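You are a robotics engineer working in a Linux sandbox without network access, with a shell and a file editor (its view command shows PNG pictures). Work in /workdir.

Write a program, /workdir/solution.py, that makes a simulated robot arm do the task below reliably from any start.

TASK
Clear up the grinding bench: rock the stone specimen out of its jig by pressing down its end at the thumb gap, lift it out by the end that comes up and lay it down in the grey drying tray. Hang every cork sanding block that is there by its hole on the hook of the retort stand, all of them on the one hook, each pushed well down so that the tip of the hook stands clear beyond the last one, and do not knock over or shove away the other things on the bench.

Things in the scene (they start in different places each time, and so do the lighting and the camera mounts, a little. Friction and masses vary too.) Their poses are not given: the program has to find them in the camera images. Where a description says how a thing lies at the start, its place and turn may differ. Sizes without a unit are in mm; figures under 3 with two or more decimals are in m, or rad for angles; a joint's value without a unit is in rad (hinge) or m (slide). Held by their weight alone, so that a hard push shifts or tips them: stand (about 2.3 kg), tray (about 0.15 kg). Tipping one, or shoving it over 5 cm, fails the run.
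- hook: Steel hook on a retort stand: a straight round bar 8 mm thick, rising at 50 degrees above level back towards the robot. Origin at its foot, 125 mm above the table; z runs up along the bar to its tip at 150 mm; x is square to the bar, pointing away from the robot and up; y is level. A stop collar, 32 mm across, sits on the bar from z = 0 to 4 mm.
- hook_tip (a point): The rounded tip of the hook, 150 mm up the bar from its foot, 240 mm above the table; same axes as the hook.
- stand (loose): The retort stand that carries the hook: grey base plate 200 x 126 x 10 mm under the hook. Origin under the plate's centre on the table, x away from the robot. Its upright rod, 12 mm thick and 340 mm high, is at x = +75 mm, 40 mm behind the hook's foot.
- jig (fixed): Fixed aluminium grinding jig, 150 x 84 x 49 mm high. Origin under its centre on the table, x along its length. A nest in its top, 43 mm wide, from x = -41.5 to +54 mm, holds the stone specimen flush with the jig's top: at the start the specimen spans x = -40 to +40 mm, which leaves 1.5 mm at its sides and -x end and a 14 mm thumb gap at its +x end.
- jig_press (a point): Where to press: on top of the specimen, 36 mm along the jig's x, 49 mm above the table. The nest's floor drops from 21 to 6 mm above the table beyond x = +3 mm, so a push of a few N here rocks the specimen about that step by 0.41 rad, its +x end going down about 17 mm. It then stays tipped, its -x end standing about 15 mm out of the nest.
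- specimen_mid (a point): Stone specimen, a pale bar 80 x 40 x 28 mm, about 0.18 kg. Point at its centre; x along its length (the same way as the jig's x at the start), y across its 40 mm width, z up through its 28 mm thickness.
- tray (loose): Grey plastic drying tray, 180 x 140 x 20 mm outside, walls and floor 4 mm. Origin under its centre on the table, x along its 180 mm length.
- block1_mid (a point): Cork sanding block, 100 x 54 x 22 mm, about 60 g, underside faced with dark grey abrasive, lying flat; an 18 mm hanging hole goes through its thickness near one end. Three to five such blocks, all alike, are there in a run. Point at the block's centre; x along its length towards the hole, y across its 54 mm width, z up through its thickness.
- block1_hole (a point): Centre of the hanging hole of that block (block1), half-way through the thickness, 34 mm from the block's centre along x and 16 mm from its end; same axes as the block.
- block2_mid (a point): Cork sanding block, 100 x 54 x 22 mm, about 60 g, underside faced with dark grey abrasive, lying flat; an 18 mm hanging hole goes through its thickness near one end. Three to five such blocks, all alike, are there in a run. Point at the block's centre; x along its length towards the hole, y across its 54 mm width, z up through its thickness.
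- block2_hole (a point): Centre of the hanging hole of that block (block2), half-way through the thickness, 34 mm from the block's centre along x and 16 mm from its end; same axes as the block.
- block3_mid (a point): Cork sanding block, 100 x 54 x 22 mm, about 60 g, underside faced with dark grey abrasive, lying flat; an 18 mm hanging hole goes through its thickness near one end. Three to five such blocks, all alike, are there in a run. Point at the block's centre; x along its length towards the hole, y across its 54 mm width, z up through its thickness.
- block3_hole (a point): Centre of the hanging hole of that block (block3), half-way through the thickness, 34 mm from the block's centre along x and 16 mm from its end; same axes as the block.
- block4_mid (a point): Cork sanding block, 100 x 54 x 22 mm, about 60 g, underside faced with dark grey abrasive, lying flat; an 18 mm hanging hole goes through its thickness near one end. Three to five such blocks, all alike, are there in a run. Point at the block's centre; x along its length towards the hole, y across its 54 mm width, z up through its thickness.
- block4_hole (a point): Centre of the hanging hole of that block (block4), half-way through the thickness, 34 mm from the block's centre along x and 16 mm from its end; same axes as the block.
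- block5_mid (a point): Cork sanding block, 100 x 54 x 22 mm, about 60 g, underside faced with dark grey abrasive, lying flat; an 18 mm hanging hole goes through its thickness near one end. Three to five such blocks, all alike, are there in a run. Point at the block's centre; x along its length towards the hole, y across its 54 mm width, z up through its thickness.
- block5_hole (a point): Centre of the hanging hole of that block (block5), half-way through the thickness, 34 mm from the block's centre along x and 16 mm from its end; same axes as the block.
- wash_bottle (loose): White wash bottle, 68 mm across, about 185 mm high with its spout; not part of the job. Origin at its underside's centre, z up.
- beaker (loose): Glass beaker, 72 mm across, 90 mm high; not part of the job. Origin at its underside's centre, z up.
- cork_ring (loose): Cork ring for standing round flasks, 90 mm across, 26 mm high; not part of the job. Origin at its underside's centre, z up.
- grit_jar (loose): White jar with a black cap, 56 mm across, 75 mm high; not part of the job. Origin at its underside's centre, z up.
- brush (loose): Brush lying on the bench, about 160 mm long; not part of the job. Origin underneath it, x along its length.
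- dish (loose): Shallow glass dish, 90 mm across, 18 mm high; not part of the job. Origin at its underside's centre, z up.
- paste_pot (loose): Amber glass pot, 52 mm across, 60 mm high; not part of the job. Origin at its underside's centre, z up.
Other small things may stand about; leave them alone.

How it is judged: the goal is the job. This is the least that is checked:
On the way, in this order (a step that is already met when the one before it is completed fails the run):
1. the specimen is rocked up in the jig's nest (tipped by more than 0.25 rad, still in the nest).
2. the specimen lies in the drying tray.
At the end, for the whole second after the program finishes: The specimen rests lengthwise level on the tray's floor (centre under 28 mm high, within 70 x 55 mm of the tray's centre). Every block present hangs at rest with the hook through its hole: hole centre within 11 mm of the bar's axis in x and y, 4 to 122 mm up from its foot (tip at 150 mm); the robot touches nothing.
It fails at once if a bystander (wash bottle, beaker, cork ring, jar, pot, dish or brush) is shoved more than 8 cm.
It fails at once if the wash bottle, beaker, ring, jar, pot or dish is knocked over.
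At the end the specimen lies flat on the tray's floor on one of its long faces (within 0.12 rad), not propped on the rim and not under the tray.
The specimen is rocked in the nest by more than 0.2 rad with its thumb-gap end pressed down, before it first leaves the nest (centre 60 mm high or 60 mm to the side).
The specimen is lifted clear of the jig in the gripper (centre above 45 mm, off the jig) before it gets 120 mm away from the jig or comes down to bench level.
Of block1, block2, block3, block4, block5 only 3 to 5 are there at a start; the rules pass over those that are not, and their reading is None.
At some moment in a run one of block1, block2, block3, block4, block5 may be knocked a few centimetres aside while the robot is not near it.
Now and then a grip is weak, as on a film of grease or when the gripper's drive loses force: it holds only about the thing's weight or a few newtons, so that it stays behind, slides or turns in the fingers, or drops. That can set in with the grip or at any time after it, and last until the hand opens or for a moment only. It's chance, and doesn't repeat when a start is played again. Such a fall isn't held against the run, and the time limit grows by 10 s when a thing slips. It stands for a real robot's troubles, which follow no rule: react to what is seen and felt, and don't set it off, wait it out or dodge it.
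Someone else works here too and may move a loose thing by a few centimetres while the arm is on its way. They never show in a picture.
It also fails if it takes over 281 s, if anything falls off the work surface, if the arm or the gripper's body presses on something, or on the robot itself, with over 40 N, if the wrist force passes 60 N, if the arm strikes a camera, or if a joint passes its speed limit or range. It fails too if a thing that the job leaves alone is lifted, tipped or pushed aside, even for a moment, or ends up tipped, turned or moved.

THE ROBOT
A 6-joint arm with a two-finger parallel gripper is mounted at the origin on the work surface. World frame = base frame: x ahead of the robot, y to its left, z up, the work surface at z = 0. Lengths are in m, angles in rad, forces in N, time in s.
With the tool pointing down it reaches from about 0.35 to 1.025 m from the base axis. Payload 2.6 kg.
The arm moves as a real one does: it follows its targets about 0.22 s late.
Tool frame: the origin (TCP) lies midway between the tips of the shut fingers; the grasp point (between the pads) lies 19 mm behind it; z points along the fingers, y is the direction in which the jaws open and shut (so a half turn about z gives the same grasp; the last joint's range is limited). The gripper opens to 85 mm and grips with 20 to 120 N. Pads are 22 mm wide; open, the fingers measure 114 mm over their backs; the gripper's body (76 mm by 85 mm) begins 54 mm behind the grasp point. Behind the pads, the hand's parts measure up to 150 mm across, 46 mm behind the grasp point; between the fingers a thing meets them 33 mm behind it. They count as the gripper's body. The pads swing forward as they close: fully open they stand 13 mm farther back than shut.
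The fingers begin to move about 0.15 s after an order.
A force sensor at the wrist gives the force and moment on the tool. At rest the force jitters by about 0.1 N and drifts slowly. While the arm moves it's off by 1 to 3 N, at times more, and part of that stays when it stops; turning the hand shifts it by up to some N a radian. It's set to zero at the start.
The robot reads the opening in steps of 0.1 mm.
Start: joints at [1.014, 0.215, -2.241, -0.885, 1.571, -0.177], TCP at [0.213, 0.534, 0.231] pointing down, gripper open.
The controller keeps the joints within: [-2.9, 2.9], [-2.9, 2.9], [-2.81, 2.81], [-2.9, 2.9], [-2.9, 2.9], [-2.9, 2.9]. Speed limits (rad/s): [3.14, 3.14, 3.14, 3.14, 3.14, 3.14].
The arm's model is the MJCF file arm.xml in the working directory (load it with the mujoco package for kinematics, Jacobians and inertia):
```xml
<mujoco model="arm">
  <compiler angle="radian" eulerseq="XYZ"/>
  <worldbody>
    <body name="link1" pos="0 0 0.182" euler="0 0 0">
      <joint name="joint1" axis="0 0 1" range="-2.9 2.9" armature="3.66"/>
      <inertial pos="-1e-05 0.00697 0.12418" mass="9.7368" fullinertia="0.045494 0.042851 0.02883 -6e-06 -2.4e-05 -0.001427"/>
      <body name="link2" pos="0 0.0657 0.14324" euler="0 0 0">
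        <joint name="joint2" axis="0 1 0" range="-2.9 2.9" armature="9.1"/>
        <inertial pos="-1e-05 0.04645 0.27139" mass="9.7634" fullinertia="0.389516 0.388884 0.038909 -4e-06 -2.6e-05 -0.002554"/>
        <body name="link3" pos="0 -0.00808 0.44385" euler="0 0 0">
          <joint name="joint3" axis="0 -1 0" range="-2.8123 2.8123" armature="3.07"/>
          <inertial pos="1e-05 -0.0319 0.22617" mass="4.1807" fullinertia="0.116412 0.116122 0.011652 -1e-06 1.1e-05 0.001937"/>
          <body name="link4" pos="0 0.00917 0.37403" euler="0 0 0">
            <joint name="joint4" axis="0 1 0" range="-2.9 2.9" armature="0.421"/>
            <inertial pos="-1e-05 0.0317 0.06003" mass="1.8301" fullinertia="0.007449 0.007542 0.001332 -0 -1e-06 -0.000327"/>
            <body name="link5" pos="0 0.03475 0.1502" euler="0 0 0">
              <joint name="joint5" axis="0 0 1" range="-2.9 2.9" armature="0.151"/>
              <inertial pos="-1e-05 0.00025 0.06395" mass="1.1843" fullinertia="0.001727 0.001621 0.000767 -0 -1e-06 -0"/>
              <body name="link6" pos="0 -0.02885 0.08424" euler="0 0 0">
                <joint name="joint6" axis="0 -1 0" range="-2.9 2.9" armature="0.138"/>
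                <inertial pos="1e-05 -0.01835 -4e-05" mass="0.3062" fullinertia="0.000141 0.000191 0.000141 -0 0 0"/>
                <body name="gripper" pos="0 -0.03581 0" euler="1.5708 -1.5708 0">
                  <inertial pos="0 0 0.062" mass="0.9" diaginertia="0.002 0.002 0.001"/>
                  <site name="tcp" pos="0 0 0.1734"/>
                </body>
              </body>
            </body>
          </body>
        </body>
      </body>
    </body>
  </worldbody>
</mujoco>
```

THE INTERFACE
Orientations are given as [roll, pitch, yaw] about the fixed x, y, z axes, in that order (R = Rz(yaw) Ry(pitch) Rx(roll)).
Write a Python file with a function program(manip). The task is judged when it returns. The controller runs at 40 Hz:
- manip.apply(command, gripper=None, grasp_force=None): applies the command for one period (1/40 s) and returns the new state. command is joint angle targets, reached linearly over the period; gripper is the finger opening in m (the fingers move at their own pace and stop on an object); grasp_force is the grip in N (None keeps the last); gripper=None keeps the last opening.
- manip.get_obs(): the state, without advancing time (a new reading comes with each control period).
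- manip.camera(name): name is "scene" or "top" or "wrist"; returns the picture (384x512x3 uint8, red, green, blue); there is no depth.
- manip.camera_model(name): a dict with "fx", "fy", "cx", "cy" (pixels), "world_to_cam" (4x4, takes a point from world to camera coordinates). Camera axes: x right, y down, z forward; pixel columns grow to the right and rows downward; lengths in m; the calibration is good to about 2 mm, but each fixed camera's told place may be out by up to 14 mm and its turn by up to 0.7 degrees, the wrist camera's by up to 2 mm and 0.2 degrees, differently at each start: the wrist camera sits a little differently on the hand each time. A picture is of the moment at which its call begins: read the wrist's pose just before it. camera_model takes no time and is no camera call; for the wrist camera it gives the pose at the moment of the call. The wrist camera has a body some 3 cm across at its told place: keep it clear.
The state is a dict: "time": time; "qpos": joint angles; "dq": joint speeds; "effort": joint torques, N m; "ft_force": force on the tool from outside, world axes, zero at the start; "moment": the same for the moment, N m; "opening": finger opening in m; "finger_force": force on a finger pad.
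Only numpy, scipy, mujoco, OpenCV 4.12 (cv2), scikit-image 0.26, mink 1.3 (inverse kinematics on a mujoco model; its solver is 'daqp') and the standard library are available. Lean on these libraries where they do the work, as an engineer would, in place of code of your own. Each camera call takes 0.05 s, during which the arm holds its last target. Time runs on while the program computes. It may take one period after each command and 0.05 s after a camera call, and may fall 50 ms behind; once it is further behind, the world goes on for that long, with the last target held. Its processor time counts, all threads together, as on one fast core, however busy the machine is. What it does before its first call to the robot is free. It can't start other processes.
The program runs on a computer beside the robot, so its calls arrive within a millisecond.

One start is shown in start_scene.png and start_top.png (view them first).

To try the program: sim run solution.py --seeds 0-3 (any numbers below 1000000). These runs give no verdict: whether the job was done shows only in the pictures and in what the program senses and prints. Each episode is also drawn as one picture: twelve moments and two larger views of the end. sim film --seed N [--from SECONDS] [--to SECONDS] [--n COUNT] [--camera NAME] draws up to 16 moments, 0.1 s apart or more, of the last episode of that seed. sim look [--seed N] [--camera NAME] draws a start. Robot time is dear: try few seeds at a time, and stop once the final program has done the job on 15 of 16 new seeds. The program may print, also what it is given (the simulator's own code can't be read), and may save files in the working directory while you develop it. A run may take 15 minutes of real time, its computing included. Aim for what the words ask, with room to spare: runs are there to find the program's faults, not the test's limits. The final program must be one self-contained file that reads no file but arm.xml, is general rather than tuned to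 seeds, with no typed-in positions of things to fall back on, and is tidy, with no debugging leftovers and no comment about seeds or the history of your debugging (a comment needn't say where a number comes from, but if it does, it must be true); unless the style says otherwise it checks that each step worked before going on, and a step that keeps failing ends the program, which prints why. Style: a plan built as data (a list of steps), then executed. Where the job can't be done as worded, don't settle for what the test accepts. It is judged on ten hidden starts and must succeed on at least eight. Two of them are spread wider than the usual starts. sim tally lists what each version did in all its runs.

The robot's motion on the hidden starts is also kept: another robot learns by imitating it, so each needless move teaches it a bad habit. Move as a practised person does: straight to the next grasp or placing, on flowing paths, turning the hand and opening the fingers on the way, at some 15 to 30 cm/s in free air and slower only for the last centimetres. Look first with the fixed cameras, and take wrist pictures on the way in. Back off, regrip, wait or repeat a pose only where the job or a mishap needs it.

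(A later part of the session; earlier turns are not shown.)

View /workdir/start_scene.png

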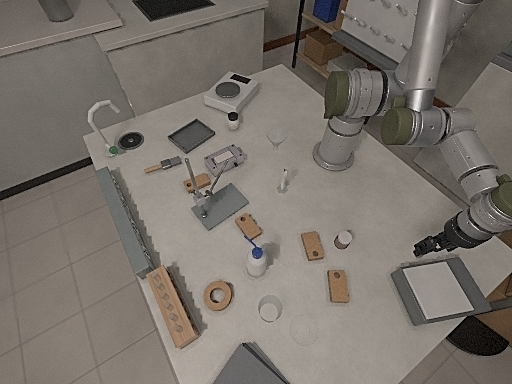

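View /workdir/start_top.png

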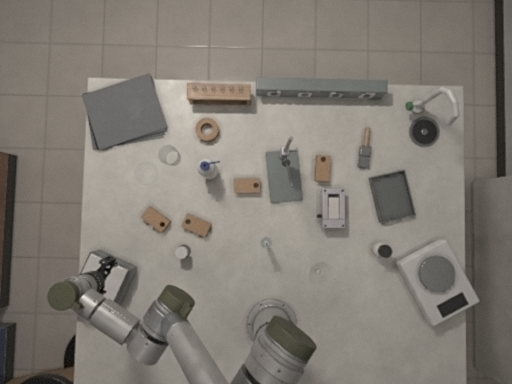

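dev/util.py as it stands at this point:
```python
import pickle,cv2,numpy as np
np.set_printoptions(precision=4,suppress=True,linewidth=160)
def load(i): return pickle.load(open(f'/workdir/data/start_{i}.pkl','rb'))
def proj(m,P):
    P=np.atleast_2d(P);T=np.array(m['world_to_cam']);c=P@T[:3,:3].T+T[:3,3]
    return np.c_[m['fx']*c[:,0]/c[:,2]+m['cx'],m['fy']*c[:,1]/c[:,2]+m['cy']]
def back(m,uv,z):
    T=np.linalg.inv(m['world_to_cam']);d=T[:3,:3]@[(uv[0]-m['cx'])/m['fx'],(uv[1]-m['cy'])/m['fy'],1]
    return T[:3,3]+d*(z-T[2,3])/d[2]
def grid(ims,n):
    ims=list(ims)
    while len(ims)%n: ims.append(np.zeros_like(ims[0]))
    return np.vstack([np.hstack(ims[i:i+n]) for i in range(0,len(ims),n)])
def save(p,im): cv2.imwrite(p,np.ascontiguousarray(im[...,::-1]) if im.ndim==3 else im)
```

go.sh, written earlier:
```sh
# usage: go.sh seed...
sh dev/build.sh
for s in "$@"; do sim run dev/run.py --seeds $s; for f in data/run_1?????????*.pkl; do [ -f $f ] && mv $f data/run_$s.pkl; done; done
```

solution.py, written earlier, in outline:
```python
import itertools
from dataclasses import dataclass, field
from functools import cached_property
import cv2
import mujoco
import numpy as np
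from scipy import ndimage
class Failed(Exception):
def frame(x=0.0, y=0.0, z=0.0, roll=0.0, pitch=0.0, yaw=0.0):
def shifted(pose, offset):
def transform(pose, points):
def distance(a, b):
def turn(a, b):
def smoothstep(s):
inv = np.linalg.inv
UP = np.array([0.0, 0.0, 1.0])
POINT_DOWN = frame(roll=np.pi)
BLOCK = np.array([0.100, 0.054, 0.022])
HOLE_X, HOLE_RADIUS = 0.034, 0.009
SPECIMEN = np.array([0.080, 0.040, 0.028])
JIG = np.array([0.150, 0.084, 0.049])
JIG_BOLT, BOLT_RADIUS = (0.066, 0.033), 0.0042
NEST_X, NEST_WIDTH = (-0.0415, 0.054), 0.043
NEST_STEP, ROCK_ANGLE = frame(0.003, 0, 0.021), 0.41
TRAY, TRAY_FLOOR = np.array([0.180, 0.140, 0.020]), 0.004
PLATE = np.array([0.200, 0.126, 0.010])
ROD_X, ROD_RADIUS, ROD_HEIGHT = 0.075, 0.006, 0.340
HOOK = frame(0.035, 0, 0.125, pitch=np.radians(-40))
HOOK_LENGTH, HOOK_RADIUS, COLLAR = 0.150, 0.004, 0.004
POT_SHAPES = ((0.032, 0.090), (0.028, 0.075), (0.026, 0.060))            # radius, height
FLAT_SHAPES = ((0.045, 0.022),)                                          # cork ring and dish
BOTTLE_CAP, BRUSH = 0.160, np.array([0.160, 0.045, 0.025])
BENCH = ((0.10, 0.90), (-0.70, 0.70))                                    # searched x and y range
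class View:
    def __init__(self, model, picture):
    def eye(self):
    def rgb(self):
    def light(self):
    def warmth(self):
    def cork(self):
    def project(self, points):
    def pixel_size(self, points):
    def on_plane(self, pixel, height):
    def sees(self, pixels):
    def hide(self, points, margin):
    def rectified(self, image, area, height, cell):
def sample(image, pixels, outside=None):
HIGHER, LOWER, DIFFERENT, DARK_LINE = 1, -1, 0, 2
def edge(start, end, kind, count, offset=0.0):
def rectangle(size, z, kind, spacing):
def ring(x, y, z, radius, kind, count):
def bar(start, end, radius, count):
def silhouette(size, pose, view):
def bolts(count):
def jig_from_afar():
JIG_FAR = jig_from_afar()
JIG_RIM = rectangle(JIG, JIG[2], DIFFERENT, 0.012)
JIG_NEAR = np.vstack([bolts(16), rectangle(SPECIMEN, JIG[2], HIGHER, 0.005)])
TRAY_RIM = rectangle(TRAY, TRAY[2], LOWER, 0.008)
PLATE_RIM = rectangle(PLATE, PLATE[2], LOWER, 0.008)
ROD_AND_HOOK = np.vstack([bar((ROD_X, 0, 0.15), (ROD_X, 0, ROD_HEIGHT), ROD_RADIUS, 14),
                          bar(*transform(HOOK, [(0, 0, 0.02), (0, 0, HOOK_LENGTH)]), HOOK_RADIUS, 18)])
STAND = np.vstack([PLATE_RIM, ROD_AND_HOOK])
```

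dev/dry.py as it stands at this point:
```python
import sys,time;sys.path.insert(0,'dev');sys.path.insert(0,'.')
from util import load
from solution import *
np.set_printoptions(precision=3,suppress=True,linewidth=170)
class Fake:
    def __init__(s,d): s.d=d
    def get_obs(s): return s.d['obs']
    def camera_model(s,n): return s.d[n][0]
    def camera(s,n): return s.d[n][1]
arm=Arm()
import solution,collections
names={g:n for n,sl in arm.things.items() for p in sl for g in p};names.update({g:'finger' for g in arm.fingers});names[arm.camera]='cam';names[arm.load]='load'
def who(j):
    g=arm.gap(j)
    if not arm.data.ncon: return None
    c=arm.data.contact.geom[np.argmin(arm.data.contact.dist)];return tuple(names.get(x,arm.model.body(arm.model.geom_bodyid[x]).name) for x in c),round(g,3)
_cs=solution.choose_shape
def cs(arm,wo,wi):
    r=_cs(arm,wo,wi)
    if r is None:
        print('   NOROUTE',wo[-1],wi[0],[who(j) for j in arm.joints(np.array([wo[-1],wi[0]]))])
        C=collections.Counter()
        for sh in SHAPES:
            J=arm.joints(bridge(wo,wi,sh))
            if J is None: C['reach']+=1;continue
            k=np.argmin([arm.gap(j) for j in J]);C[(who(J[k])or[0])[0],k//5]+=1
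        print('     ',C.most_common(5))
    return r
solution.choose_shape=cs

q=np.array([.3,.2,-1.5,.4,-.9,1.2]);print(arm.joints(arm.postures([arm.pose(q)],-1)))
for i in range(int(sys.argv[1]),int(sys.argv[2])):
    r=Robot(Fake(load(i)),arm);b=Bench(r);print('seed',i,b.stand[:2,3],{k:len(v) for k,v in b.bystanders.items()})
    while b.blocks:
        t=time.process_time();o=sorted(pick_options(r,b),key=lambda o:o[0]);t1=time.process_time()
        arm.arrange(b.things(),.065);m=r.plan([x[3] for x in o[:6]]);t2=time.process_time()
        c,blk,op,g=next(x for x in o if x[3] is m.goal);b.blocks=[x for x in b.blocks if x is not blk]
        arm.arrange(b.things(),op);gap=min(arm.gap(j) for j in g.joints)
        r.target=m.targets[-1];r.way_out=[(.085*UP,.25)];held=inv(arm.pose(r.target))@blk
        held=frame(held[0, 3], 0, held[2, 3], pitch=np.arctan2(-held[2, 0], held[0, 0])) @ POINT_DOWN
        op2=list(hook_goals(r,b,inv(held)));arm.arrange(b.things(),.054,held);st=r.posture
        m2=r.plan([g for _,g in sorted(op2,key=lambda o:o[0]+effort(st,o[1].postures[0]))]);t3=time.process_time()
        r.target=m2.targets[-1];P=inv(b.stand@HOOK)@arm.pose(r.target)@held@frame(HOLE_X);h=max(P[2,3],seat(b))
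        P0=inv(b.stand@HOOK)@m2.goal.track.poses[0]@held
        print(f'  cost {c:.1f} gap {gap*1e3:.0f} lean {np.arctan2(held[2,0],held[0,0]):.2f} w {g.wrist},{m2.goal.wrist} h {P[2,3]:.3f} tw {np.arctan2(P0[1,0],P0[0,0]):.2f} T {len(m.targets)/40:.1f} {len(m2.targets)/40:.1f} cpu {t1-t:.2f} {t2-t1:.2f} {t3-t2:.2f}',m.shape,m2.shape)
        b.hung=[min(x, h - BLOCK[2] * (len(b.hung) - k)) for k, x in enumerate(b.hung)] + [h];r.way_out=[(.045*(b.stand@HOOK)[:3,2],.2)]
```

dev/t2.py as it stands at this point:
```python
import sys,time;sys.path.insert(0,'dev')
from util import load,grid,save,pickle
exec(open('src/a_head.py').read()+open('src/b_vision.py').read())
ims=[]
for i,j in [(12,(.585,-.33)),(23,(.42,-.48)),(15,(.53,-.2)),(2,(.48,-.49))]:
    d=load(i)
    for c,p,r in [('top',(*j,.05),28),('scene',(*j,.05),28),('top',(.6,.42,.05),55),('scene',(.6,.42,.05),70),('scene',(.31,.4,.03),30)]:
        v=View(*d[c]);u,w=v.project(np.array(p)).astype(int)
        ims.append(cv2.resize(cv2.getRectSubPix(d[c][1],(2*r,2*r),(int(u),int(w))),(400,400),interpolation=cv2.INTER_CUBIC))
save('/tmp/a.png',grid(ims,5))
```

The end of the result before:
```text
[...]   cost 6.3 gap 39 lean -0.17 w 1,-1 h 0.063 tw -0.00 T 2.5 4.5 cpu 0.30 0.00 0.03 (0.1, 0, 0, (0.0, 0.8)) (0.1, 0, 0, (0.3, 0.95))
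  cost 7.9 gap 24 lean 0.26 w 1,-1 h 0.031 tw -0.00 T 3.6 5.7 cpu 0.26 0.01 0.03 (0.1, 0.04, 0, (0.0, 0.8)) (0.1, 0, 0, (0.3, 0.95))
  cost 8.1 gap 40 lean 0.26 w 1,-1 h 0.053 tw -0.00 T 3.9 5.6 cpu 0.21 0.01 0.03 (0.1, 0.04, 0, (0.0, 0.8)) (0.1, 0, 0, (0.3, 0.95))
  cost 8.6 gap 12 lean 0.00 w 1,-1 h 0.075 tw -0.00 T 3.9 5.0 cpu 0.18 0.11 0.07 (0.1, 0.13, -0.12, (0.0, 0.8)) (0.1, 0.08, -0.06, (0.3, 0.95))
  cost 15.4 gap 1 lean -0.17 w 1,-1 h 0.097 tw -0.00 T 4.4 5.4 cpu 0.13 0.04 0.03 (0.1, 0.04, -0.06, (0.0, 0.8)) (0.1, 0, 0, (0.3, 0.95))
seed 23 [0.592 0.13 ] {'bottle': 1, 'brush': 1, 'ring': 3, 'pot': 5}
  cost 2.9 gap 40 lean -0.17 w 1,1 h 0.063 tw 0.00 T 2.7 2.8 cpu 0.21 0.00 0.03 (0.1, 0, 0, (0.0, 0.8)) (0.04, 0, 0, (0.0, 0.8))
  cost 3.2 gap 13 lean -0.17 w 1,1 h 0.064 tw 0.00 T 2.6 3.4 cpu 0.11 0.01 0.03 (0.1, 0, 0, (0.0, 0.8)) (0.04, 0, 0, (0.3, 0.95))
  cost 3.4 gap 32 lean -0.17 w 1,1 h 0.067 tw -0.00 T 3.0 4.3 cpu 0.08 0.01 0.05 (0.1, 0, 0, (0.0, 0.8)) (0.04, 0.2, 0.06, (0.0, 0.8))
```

```bash
cd /workdir; export OMP_NUM_THREADS=1 OPENBLAS_NUM_THREADS=1; python -c "import mujoco;print(mujoco.__version__)"
sed 's/gap=min(arm.gap(j) for j in g.joints)/gap=min(arm.gap(j) for j in g.joints);jj=min(g.joints,key=arm.gap);print(who(jj),arm.data.ncon and mujoco.mj_geomDistance(arm.model,arm.data,*arm.data.contact.geom[np.argmin(arm.data.contact.dist)],.05,None))/' dev/dry.py > dev/dry2.py; for s in 0 4 9 13 21; do python dev/dry2.py $s $((s+1)) | grep '^(('; done; sh dev/go.sh 1
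```

```text
3.10.0
(('pot', 'finger'), np.float64(0.018)) 0.017621855010315112
(('world', 'link3'), np.float64(0.035)) 0.03542861090487519
(('hung', 'finger'), np.float64(-0.108)) 0.05
(('pot', 'finger'), np.float64(0.013)) 0.01279093391621783
(('tray', 'finger'), np.float64(0.029)) 0.03685090061006239
(('pot', 'finger'), np.float64(0.01)) 0.009579145452940146
(('pot', 'finger'), np.float64(-0.005)) -0.004618220249241233
(('cam', 'pot'), np.float64(0.036)) 0.036064273883444034
(('stand', 'finger'), np.float64(0.03)) 0.03710872403995319
(('link1', 'link3'), 0.04) 0.05
(('hung', 'gripper'), np.float64(-0.121)) 0.05
(('tray', 'finger'), np.float64(0.027)) 0.026923687631806074
(('world', 'link3'), np.float64(0.04)) 0.03999303666447182
(('pot', 'gripper'), np.float64(0.005)) 0.004591296882559223
(('hung', 'finger'), np.float64(-0.108)) 0.05
(('pot', 'finger'), np.float64(0.015)) 0.015203480753601456
(('hung', 'gripper'), 0.04) 0.05
(('hung', 'finger'), np.float64(-0.132)) 0.05
seed 1: ran (16.34 s, 0.99 s of it while the program computed)
  peaks (forces smoothed over 0.04 s; joint_speed as a share of its limit): {'wrist_N': 12.73, 'joint_speed': 0.62}
  printed:
    0.05 rock_specimen
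    5.74 pinch_raised_end
    7.64 lay_in_tray
    10.87 pick_block
    14.14 hang_block
    Traceback (most recent call last):
      File "/workdir/dev/run.py", line 1151, in program
        step(robot, bench)
        ~~~~^^^^^^^^^^^^^^
      File "/workdir/dev/run.py", line 1113, in hang_block
        robot.follow(move, until=slide + until)
        ~~~~~~~~~~~~^^^^^^^^^^^^^^^^^^^^^^^^^^^
      File "/workdir/dev/run.py", line 839, in follow
        raise Failed("it slipped out of the fingers")
    program.Failed: it slipped out of the fingers
seed 1 drawn, picture: /workdir/pics/film_27_1.png
1 run
```

View /workdir/pics/film_27_1.png

```bash
cd /workdir; cat > dev/show.py <<'E'
import sys,pickle;sys.path.insert(0,'dev');sys.path.insert(0,'.')
from util import grid,save
from solution import *
np.set_printoptions(precision=4,suppress=True,linewidth=170)
log,pics=pickle.load(open(f'data/run_{sys.argv[1]}.pkl','rb'))
t0,t1=float(sys.argv[3]),float(sys.argv[4])
if sys.argv[2]=='log':
    arm=Arm();n=int(sys.argv[5]) if len(sys.argv)>5 else 2
    for q,k,o in [l for l in log if t0<=l[2]['time']<=t1][::n]:
        print(f"{o['time']:.2f}",(arm.pose(q)[:3,3]*1e3).round(1),(arm.pose(o['qpos'])[:3,3]*1e3).round(1),o['ft_force'].round(1),o['moment'].round(2),f"{o['opening']*1e3:.1f} {o['finger_force']:.1f}",k or '')
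else:
    ims=[];k=1.3
    for p in pics:
        if t0<=p['obs']['time']<=t1 and (len(sys.argv)<6 or p['name'] in sys.argv[5]):
            v=View(p['model'],p['im']);im=cv2.resize(p['im'],None,fx=k,fy=k,interpolation=cv2.INTER_CUBIC)
            if sys.argv[2]=='fit':
              if 'hidden' in p: cv2.drawContours(im,[(c*k).astype('i4') for c in cv2.findContours(p['hidden'],cv2.RETR_LIST,cv2.CHAIN_APPROX_SIMPLE)[0]],-1,(90,90,255),1)
              for o,a,b,s,r in p['fits']:
                for u in edge_pixels(v,o,b)[0]: cv2.circle(im,tuple(((u+.5)*k*8-4).astype(int).tolist()),8,(0,255,0) if s>.3 else (255,0,0),-1,cv2.LINE_AA,3)
            cv2.putText(im,f"{p['obs']['time']:.2f} "+' '.join(f'{f[3]:.2f}' for f in p['fits'][-8:]),(4,16),0,.55,(255,255,0),1)
            ims.append(im)
    save('/tmp/a.png',grid(ims[:12],3))
E
python dev/show.py 1 fit 0.5 20;  python dev/show.py 1 log 4.6 8.2; python dev/show.py 1 log 9.9 11;python dev/show.py 1 log 13.3 16
```

View /tmp/a.png

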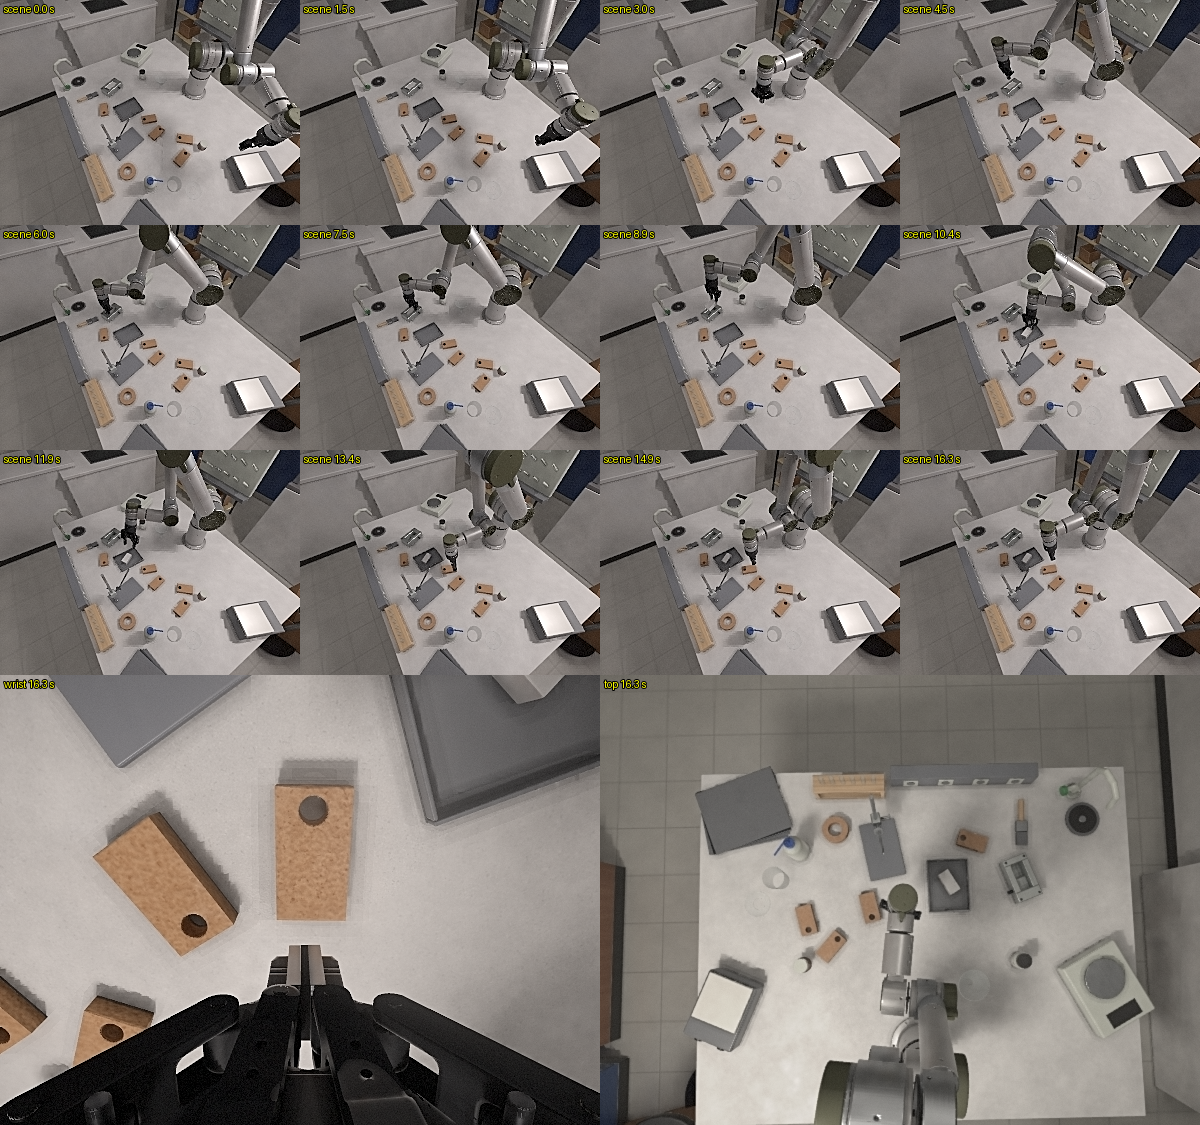

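```text
4.62 [ 577.5 -342.7  111.3] [ 569.3 -326.1  140.8] [-0.4 -1.2  0.2] [-0.08 -0.03 -0.  ] 0.0 0.0 
4.67 [ 577.9 -343.6  102.3] [ 570.8 -331.2  132.4] [-0.3 -1.2 -1.1] [-0.07 -0.02  0.  ] 0.0 0.0 
4.72 [ 578.1 -343.6   93.3] [ 571.8 -334.7  125.3] [-1.3 -0.5 -0.5] [-0.04  0.03 -0.  ] 0.0 0.0 
4.77 [ 578.3 -343.5   84.6] [ 573.6 -337.6  119.3] [-0.7 -0.2  0.7] [-0.04 -0.02  0.01] 0.0 0.0 
4.82 [ 578.5 -343.4   76.7] [ 574.8 -339.8  112.4] [-0.9 -0.4  0.4] [-0.04 -0.01 -0.  ] 0.0 0.0 
4.87 [ 578.6 -343.3   70.4] [ 575.3 -341.   104.3] [-0.8 -0.3  0.2] [-0.04 -0.    0.  ] 0.0 0.0 
4.92 [ 578.7 -343.3   65.7] [ 575.5 -341.4   95.8] [-1.3 -0.1 -0.5] [-0.03  0.01  0.  ] 0.0 0.0 
4.97 [ 578.7 -343.3   62.2] [ 575.6 -341.6   87.7] [-1.3 -1.  -0.2] [-0.02  0.    0.  ] 0.0 0.0 
5.02 [ 578.7 -343.3   59.2] [ 575.6 -341.7   80.4] [-1.1 -0.3  0.3] [-0.02 -0.01  0.01] 0.0 0.0 
5.07 [ 578.7 -343.3   56.2] [ 575.8 -341.8   74.4] [-1.7 -0.3 -0.5] [-0.01  0.02  0.  ] 0.0 0.0 
5.12 [ 578.8 -343.3   53.5] [ 576.4 -342.2   69.6] [-1.  0. -0.] [-0.   -0.01  0.  ] 0.0 0.0 
5.17 [ 579.  -343.1   51.4] [ 577.1 -342.8   65.6] [-1.3 -0.1  0. ] [-0.01  0.01  0.  ] 0.0 0.0 
5.22 [ 579.6 -342.9   49.7] [ 577.5 -343.2   61.9] [-1.1  0.3 -0.1] [-0.01  0.    0.  ] 0.0 0.0 
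5.27 [ 580.2 -342.7   48.1] [ 577.8 -343.4   58.5] [-1.2  0.2 -0.5] [-0.01  0.    0.  ] 0.0 0.0 
5.32 [ 580.9 -342.5   46.4] [ 578.1 -343.6   55.6] [-1.4  0.   0.4] [-0.    0.02  0.01] 0.0 0.0 
5.37 [ 581.5 -342.3   44.8] [ 578.4 -343.9   53.1] [-1.3 -0.1  0.2] [-0.01  0.01  0.  ] 0.0 0.0 
5.42 [ 582.1 -342.    43.2] [ 578.8 -344.2   51.1] [-1.1 -0.3 -0.3] [-0.02  0.01  0.  ] 0.0 0.0 
5.47 [ 582.7 -341.8   41.7] [ 579.2 -344.5   49.2] [-1.4 -0.4  1. ] [ 0.02 -0.11 -0.01] 0.0 0.8 
5.52 [ 583.2 -341.6   40.6] [ 579.9 -344.7   47.6] [-0.7 -0.1  1.4] [ 0.02 -0.08 -0.  ] 0.0 0.5 
5.57 [ 583.4 -341.6   40.1] [ 581.  -344.4   46.2] [0.8 0.7 2.6] [ 0.11 -0.28  0.  ] 0.0 1.1 
5.62 [ 583.4 -341.6   40. ] [ 582.  -343.8   44.8] [0.2 0.6 2.1] [ 0.08 -0.35 -0.  ] 0.0 1.2 
5.67 [ 583.4 -341.6   40. ] [ 582.6 -343.3   43.3] [0.9 0.3 2.2] [ 0.12 -0.45 -0.  ] 0.0 1.4 
5.72 [ 583.4 -341.6   40. ] [ 582.9 -342.7   42.2] [0.5 0.4 1.5] [ 0.1  -0.38 -0.01] 0.0 1.2 
5.77 [ 583.4 -341.6   40.1] [ 583.  -342.3   41.3] [0.6 0.4 1.8] [ 0.1  -0.41  0.  ] 0.0 1.3 
5.82 [ 583.4 -341.6   40.7] [ 583.2 -342.    40.9] [0.8 0.1 1.5] [ 0.06 -0.4  -0.01] 0.0 1.2 
5.87 [ 583.4 -341.6   42.5] [ 583.3 -341.9   40.7] [0.9 0.  1.7] [ 0.03 -0.38  0.  ] 0.0 1.1 
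5.92 [ 583.4 -341.6   45.9] [ 583.4 -341.8   40.6] [ 0.3 -0.2  1.4] [ 0.03 -0.34  0.01] 0.0 1.0 
5.97 [ 583.  -341.7   50.9] [ 583.4 -341.7   40.6] [-0.4  0.1  1.3] [-0.01 -0.25  0.01] 0.0 0.8 
6.02 [ 582.  -342.1   53.6] [ 583.4 -341.7   40.6] [0.3 0.1 0.7] [-0.   -0.3   0.01] 0.0 0.9 
6.07 [ 578.4 -343.4   58.8] [ 582.9 -341.5   41.3] [-0.6 -0.2 -0.5] [-0.03 -0.08  0.  ] 0.0 0.2 
6.12 [ 572.9 -345.4   63.2] [ 582.8 -341.7   43.9] [-1.6  0.2 -1.3] [ 0.01  0.03 -0.  ] 0.0 0.0 
6.17 [ 572.9 -345.4   63.2] [ 583.4 -342.1   48.7] [-0.3 -0.8 -0.4] [-0.02 -0.06 -0.  ] 5.9 0.0 
6.22 [ 572.9 -345.4   63.2] [ 582.7 -342.2   54.2] [-0.8  0.8  1.1] [ 0.02 -0.03  0.  ] 13.4 0.0 
6.27 [ 572.9 -345.4   63.2] [ 580.8 -343.    58.5] [-1.4  0.1  1.1] [-0.01  0.01 -0.  ] 20.7 0.0 
6.32 [ 572.9 -345.4   63.2] [ 578.6 -343.7   60.8] [-1.8 -0.2  0.2] [-0.02  0.04 -0.  ] 28.2 0.0 
6.37 [ 572.9 -345.4   63.2] [ 577. -344.   62.] [-1.6 -0.4 -0.2] [-0.01  0.03  0.  ] 35.7 0.0 
6.42 [ 569.9 -346.5   64.8] [ 575.8 -344.1   62.5] [-1.3  0.1  0.3] [ 0.    0.03 -0.  ] 43.2 0.0 
6.47 [ 563.4 -348.9   66.7] [ 574.9 -344.4   62.8] [-0.8 -0.1 -0.3] [-0.01  0.    0.  ] 50.7 0.0 
6.52 [ 556.5 -351.4   67. ] [ 573.6 -344.7   63. ] [-0.4 -0.2 -0.2] [ 0.   -0.04 -0.01] 55.7 0.0 
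6.57 [ 549.5 -353.9   67. ] [ 570.8 -345.4   63.7] [-0.3  0.7 -0.1] [ 0.02 -0.04 -0.  ] 56.0 0.0 
6.62 [ 543.  -356.3   67. ] [ 566.2 -346.7   64.2] [-0.5  0.3  0.2] [-0.01 -0.05  0.  ] 56.0 0.0 
6.67 [ 537.7 -358.2   67. ] [ 560.4 -348.4   64.3] [-1.4 -0.3  0.5] [ 0.01 -0.01 -0.  ] 56.0 0.0 
6.72 [ 534.7 -359.3   66.1] [ 554.6 -350.8   64.8] [-1.5 -0.9 -0.1] [-0.01  0.02 -0.  ] 56.0 0.0 
6.77 [ 533.6 -359.7   64. ] [ 549.  -353.4   65.6] [-1.4 -0.4  0.6] [-0.03  0.03 -0.  ] 56.0 0.0 
6.82 [ 533.6 -359.7   61.1] [ 544.1 -355.7   66. ] [-1.8  0.  -0.6] [-0.03  0.05  0.  ] 56.0 0.0 
6.87 [ 533.6 -359.7   58.1] [ 540.3 -357.5   65.7] [-1.3 -0.1  0.2] [-0.04  0.05  0.01] 56.0 0.0 
6.92 [ 533.6 -359.7   55.1] [ 537.7 -358.6   65.1] [-2.1  0.1 -0.9] [-0.02  0.06 -0.01] 56.0 0.0 
6.97 [ 533.6 -359.7   52.3] [ 536.8 -359.9   65.5] [-1.8  0.1  0.7] [-0.01  0.06 -0.01] 56.0 0.0 
7.02 [ 533.6 -359.7   50.2] [ 537.1 -361.1   65.3] [-0.6 -0.7  1.7] [-0.05 -0.02 -0.  ] 56.0 0.0 
7.07 [ 533.6 -359.7   49.2] [ 536.3 -361.1   62.2] [-1.1 -0.8  0.6] [-0.02  0.01 -0.01] 56.0 0.0 
7.12 [ 533.6 -359.7   49. ] [ 535.2 -360.4   58.2] [-2.   0.5  0.1] [-0.01  0.02  0.01] 56.0 0.0 
7.17 [ 533.6 -359.7   49. ] [ 534.4 -359.9   54.9] [-1.5  0.3 -0.8] [-0.    0.02 -0.  ] 56.0 0.0 
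7.22 [ 533.6 -359.7   49. ] [ 534.1 -359.6   52.7] [-1.1  0.2 -0.3] [-0.    0.01 -0.01] 56.0 0.0 
7.27 [ 533.6 -359.7   49. ] [ 533.9 -359.5   51.2] [-1.2 -0.5 -0.2] [-0.01  0.02  0.  ] 56.0 0.0 
7.32 [ 533.6 -359.7   49. ] [ 533.8 -359.5   50.4] [-1.4 -0.4  0.3] [-0.01  0.   -0.  ] 56.0 0.0 
7.37 [ 533.6 -359.7   49. ] [ 533.8 -359.5   50. ] [-1.4 -0.3  0.4] [-0.01  0.   -0.  ] 56.0 0.0 
7.42 [ 533.6 -359.7   49. ] [ 533.8 -359.6   49.7] [-1.5 -0.4  0.1] [-0.01  0.01 -0.  ] 56.0 0.0 
7.47 [ 533.6 -359.7   49. ] [ 533.8 -359.6   49.6] [-1.4 -0.3  0.4] [-0.01  0.02 -0.01] 56.0 0.0 
7.52 [ 533.6 -359.7   49. ] [ 533.8 -359.6   49.5] [-1.6 -0.2  0.3] [-0.01  0.01  0.01] 50.1 0.0 
7.57 [ 533.6 -359.7   49. ] [ 533.8 -359.9   49.5] [ 2.2 -3.2 -1.4] [-1.05 -0.82  0.01] 42.8 3.6 
7.62 [ 533.6 -359.7   49. ] [ 534.4 -361.3   50.7] [-0.4 -2.1  1.4] [-0.19 -0.19 -0.02] 36.3 87.2 
7.67 [ 533.6 -359.7   49.1] [ 534.2 -361.3   50.5] [-0.  -3.8  3.5] [-0.58 -0.03  0.02] 36.2 89.6 
7.72 [ 533.6 -359.7   49.7] [ 534.2 -361.3   50.5] [ 1.8 -5.   1.4] [-0.99 -0.6  -0.01] 36.0 89.8 
7.77 [ 533.6 -359.7   51.5] [ 534.2 -361.3   50.5] [ 1.2 -4.9  3.3] [-0.94 -0.49  0.01] 36.0 90.0 
7.82 [ 533.6 -359.7   54.8] [ 534.2 -361.3   50.5] [ 1.4 -5.3  2.3] [-1.04 -0.55 -0.  ] 36.0 89.9 
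7.87 [ 533.6 -359.7   59.3] [ 534.2 -361.3   50.5] [ 1.4 -4.7  2.8] [-0.89 -0.53  0.  ] 36.0 90.0 
7.92 [ 533.6 -359.7   64.3] [ 534.1 -361.3   50.6] [ 2.3 -6.2  0.4] [-1.26 -0.77 -0.02] 36.0 89.8 
7.97 [ 533.6 -359.7   69.3] [ 533.8 -361.3   51.4] [ 4.1 -8.1 -2.4] [-1.67 -0.92 -0.02] 36.0 90.1 
8.02 [ 533.6 -359.7   74.3] [ 533.2 -361.5   53.8] [ 2.2 -8.3 -2.6] [-1.83 -0.72  0.02] 36.0 90.1 
8.07 [ 533.6 -359.7   79.3] [ 533.2 -361.4   57.4] [ 1.5 -7.3 -2.8] [-1.77 -0.67  0.03] 36.0 90.1 
8.12 [ 533.6 -359.7   84.6] [ 533.2 -361.3   61.6] [ 1.5 -7.  -2.2] [-1.59 -0.6   0.04] 36.0 90.1 
8.17 [ 533.6 -359.7   90.8] [ 533.2 -361.2   66.1] [ 1.6 -6.6 -2.3] [-1.45 -0.53  0.03] 36.0 90.1 
9.92 [ 515.  -129.    59.3] [ 512.9 -132.4   95.5] [-1.3 -0.3 -1.6] [-0.24  0.41  0.01] 36.0 90.3 
9.97 [ 514.9 -128.9   51.3] [ 513.1 -132.6   87. ] [-1.5 -0.4 -2.1] [-0.26  0.41  0.  ] 36.0 90.3 
10.02 [ 514.9 -128.9   44.7] [ 513.1 -132.6   78.2] [-1.2  0.2 -1.9] [-0.25  0.42  0.  ] 36.0 90.3 
10.07 [ 514.9 -128.9   39.9] [ 513.1 -132.6   69.5] [-0.7 -0.4 -1.9] [-0.26  0.43 -0.01] 36.0 90.3 
10.12 [ 514.9 -128.9   36.5] [ 512.9 -132.5   61.1] [-1.  -0.5 -1.8] [-0.27  0.44 -0.  ] 36.0 90.3 
10.17 [ 514.9 -128.9   33.9] [ 512.7 -132.4   53.6] [-1.2 -0.  -1.5] [-0.28  0.44  0.01] 36.0 90.2 
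10.22 [ 514.9 -128.9   31.4] [ 512.5 -132.2   47.3] [-1.  -0.9 -2.1] [-0.27  0.45  0.  ] 36.0 90.2 
10.27 [ 514.9 -128.9   28.9] [ 512.4 -132.1   42.2] [-0.8 -0.7 -1.8] [-0.27  0.44 -0.  ] 36.0 90.2 
10.32 [ 514.9 -128.9   26.6] [ 512.4 -132.1   38.2] [-1.  -0.7 -1.8] [-0.26  0.43  0.  ] 36.0 90.2 
10.37 [ 514.9 -128.9   24.9] [ 512.6 -132.    34.9] [-1.2 -0.6 -1.7] [-0.26  0.44  0.  ] 36.0 90.2 
10.42 [ 514.9 -128.9   23.7] [ 513.1 -131.6   32.3] [-1.2 -0.2 -1.9] [-0.27  0.42 -0.  ] 36.0 90.3 
10.47 [ 514.9 -128.9   22.7] [ 513.6 -131.1   29.8] [-1.  -0.2 -1.8] [-0.25  0.42  0.01] 36.0 90.3 
10.52 [ 514.9 -128.9   21.7] [ 513.8 -130.7   27.8] [-1.  -0.7 -1.9] [-0.26  0.44  0.  ] 36.0 90.3 
10.57 [ 514.9 -128.9   20.7] [ 514.1 -130.3   26.1] [-1.4 -0.4 -2.1] [-0.25  0.43  0.  ] 36.0 90.3 
10.62 [ 514.5 -130.1   25.8] [ 515.  -130.    25.7] [-2.3 -0.4  5.7] [0.14 0.31 0.08] 36.0 91.1 
10.67 [ 514.5 -130.1   25.8] [ 515.9 -129.8   25.6] [-4.1 -0.8 13.2] [0.45 0.11 0.12] 36.0 92.0 
10.72 [ 514.5 -130.1   25.8] [ 516.  -129.8   25.6] [-4.4 -0.5 11.6] [0.5  0.23 0.16] 36.0 91.9 
10.77 [ 514.5 -130.1   25.8] [ 516.  -129.9   25.6] [-3.3 -1.3 10.7] [0.28 0.14 0.08] 36.0 91.7 
10.82 [ 514.5 -130.1   25.8] [ 515.5 -129.9   24.7] [-1.3 -0.5 -0.7] [-0.24  0.32 -0.01] 41.9 0.0 
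10.87 [ 514.5 -130.1   25.8] [ 515.2 -129.6   24.3] [-1.6  0.1 -1.1] [-0.17  0.34  0.02] 49.2 0.0 
13.32 [423.9  55.8  19.6] [424.9  55.8  57.6] [-1.2  1.2  0.4] [-0.04 -0.08 -0.01] 65.0 0.0 
13.37 [423.8  55.8  14.1] [423.7  55.9  48.5] [-1.5  0.8  0.4] [-0.04 -0.08 -0.01] 65.0 0.0 
13.42 [423.8  55.8   9.8] [422.1  56.1  39.7] [-2.7  0.2 -0.5] [-0.04 -0.04 -0.01] 65.0 0.0 
13.47 [423.8  55.8   5.9] [421.4  56.2  31.8] [-2.2  0.  -0.2] [-0.04 -0.06 -0.01] 65.0 0.0 
13.52 [423.8  55.8   3. ] [421.4  56.2  25.2] [-2.1  0.4 -0.5] [-0.05 -0.07 -0.01] 65.0 0.0 
13.57 [423.8  55.8   1.4] [421.4  56.2  19.5] [-2.   0.1  0.1] [-0.04 -0.07 -0.02] 65.0 0.0 
13.62 [423.8  55.9   0.8] [421.3  56.2  14.6] [-2.4  0.2 -0.6] [-0.04 -0.07 -0.01] 65.0 0.0 
13.67 [423.8  55.9   0.8] [421.2  56.2  10.7] [-1.3  0.6 -0.2] [-0.04 -0.08 -0.02] 65.0 0.0 
13.72 [423.8  55.9   0.8] [421.2  56.3   7.9] [-2.8  0.4 -0.7] [-0.03 -0.05 -0.02] 65.0 0.0 
13.77 [423.8  55.9   0.8] [421.9  56.1   6. ] [-1.4  0.4 -0.5] [-0.04 -0.07 -0.01] 65.0 0.0 
13.82 [423.8  55.9   0.8] [422.5  55.8   4.6] [-1.5  0.1 -0.4] [-0.05 -0.07 -0.01] 65.0 0.0 
13.87 [423.8  55.9   0.8] [423.   55.8   3.6] [-1.8  0.8 -0.3] [-0.04 -0.07 -0.01] 65.0 0.0 
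13.92 [423.8  55.9   0.8] [423.3  55.7   2.9] [-2.3  0.7 -0.1] [-0.03 -0.06 -0.02] 65.0 0.0 
13.97 [423.8  55.9   0.8] [423.5  55.6   2.4] [-2.4  0.6 -0.1] [-0.04 -0.07 -0.02] 65.0 0.0 
14.02 [423.8  55.9   0.8] [423.6  55.6   2. ] [-2.   0.4 -0.1] [-0.04 -0.06 -0.  ] 65.0 0.0 
14.07 [423.8  55.9   0.8] [423.7  55.6   1.7] [-2.2  0.4  0.3] [-0.04 -0.07 -0.02] 59.2 0.0 
14.12 [423.8  55.9   0.8] [424.1  55.5   2. ] [-3.2  0.5 11.5] [ 0.05  0.5  -0.01] 52.3 59.4 
14.17 [423.8  55.9   0.9] [424.7  55.5   2.3] [-4.6  0.2 13.4] [-0.03  0.82 -0.01] 51.3 80.5 
14.22 [423.8  55.9   1.5] [424.7  55.5   2.3] [-2.9  0.2  8.2] [-0.05  0.3   0.02] 51.2 81.5 
14.27 [423.8  55.8   3.3] [424.7  55.5   2.3] [-3.6 -0.4 10.9] [-0.14  0.47  0.01] 51.0 81.0 
14.32 [423.8  55.8   6.7] [424.5  55.6   1.9] [-1.5  0.4  2.9] [-0.08 -0.12 -0.02] 51.0 83.1 
14.37 [423.9  55.8  11.9] [424.   55.7   1.7] [-2.7  0.5 -0.9] [-0.03 -0.03 -0.01] 52.2 34.3 
14.42 [423.9  55.8  18.9] [423.6  55.8   1.7] [-2.4  0.5 -1.8] [-0.04 -0.07 -0.01] 53.5 6.5 
14.47 [423.9  55.8  27.7] [423.7  55.7   3.5] [-2.9  0.9 -1.7] [-0.05 -0.02 -0.02] 53.8 4.7 
14.52 [424.   55.8  38.2] [425.   55.6   7.5] [-2.  1. -1.] [-0.05 -0.11 -0.02] 53.8 4.1 
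14.57 [424.   55.8  50. ] [425.4  55.5  13. ] [-2.3  0.4 -1.2] [-0.06 -0.08 -0.02] 53.8 3.6 
14.62 [424.   55.8  62.4] [425.4  55.5  19.7] [-2.3  0.8 -1.2] [-0.04 -0.07 -0.02] 53.8 2.4 
14.67 [424.   55.8  74.9] [425.5  55.5  28.2] [-1.7  0.4 -0.5] [-0.04 -0.06 -0.01] 51.2 0.0 
14.72 [424.4  55.9  87.6] [425.8  55.4  38.1] [-2.2  0.1 -0.3] [-0.04 -0.07 -0.02] 43.5 0.0 
14.77 [425.9  56.3 101. ] [426.2  55.4  49.1] [-1.9  0.6 -0.8] [-0.04 -0.05 -0.03] 35.7 0.0 
14.82 [428.6  57.  113.1] [426.6  55.4  60.7] [-1.9  0.1 -0.3] [-0.04 -0.07 -0.01] 27.8 0.0 
14.87 [431.5  57.7 122.8] [426.2  55.6  72.7] [-1.6 -0.2  0.8] [-0.06 -0.11 -0.01] 19.8 0.0 
14.92 [434.   58.3 129.8] [425.2  56.3  84.3] [-3.3  0.9 -0.1] [-0.02  0.03 -0.01] 11.8 0.0 
14.97 [435.8  58.8 134.2] [426.8  56.8  96.1] [-2.5 -0.1  0.6] [-0.05 -0.04 -0.02] 3.7 0.0 
15.02 [436.5  59.  136.1] [429.5  57.3 107.2] [-2.  -0.4  1.1] [-0.04 -0.07 -0.02] 0.1 0.0
```

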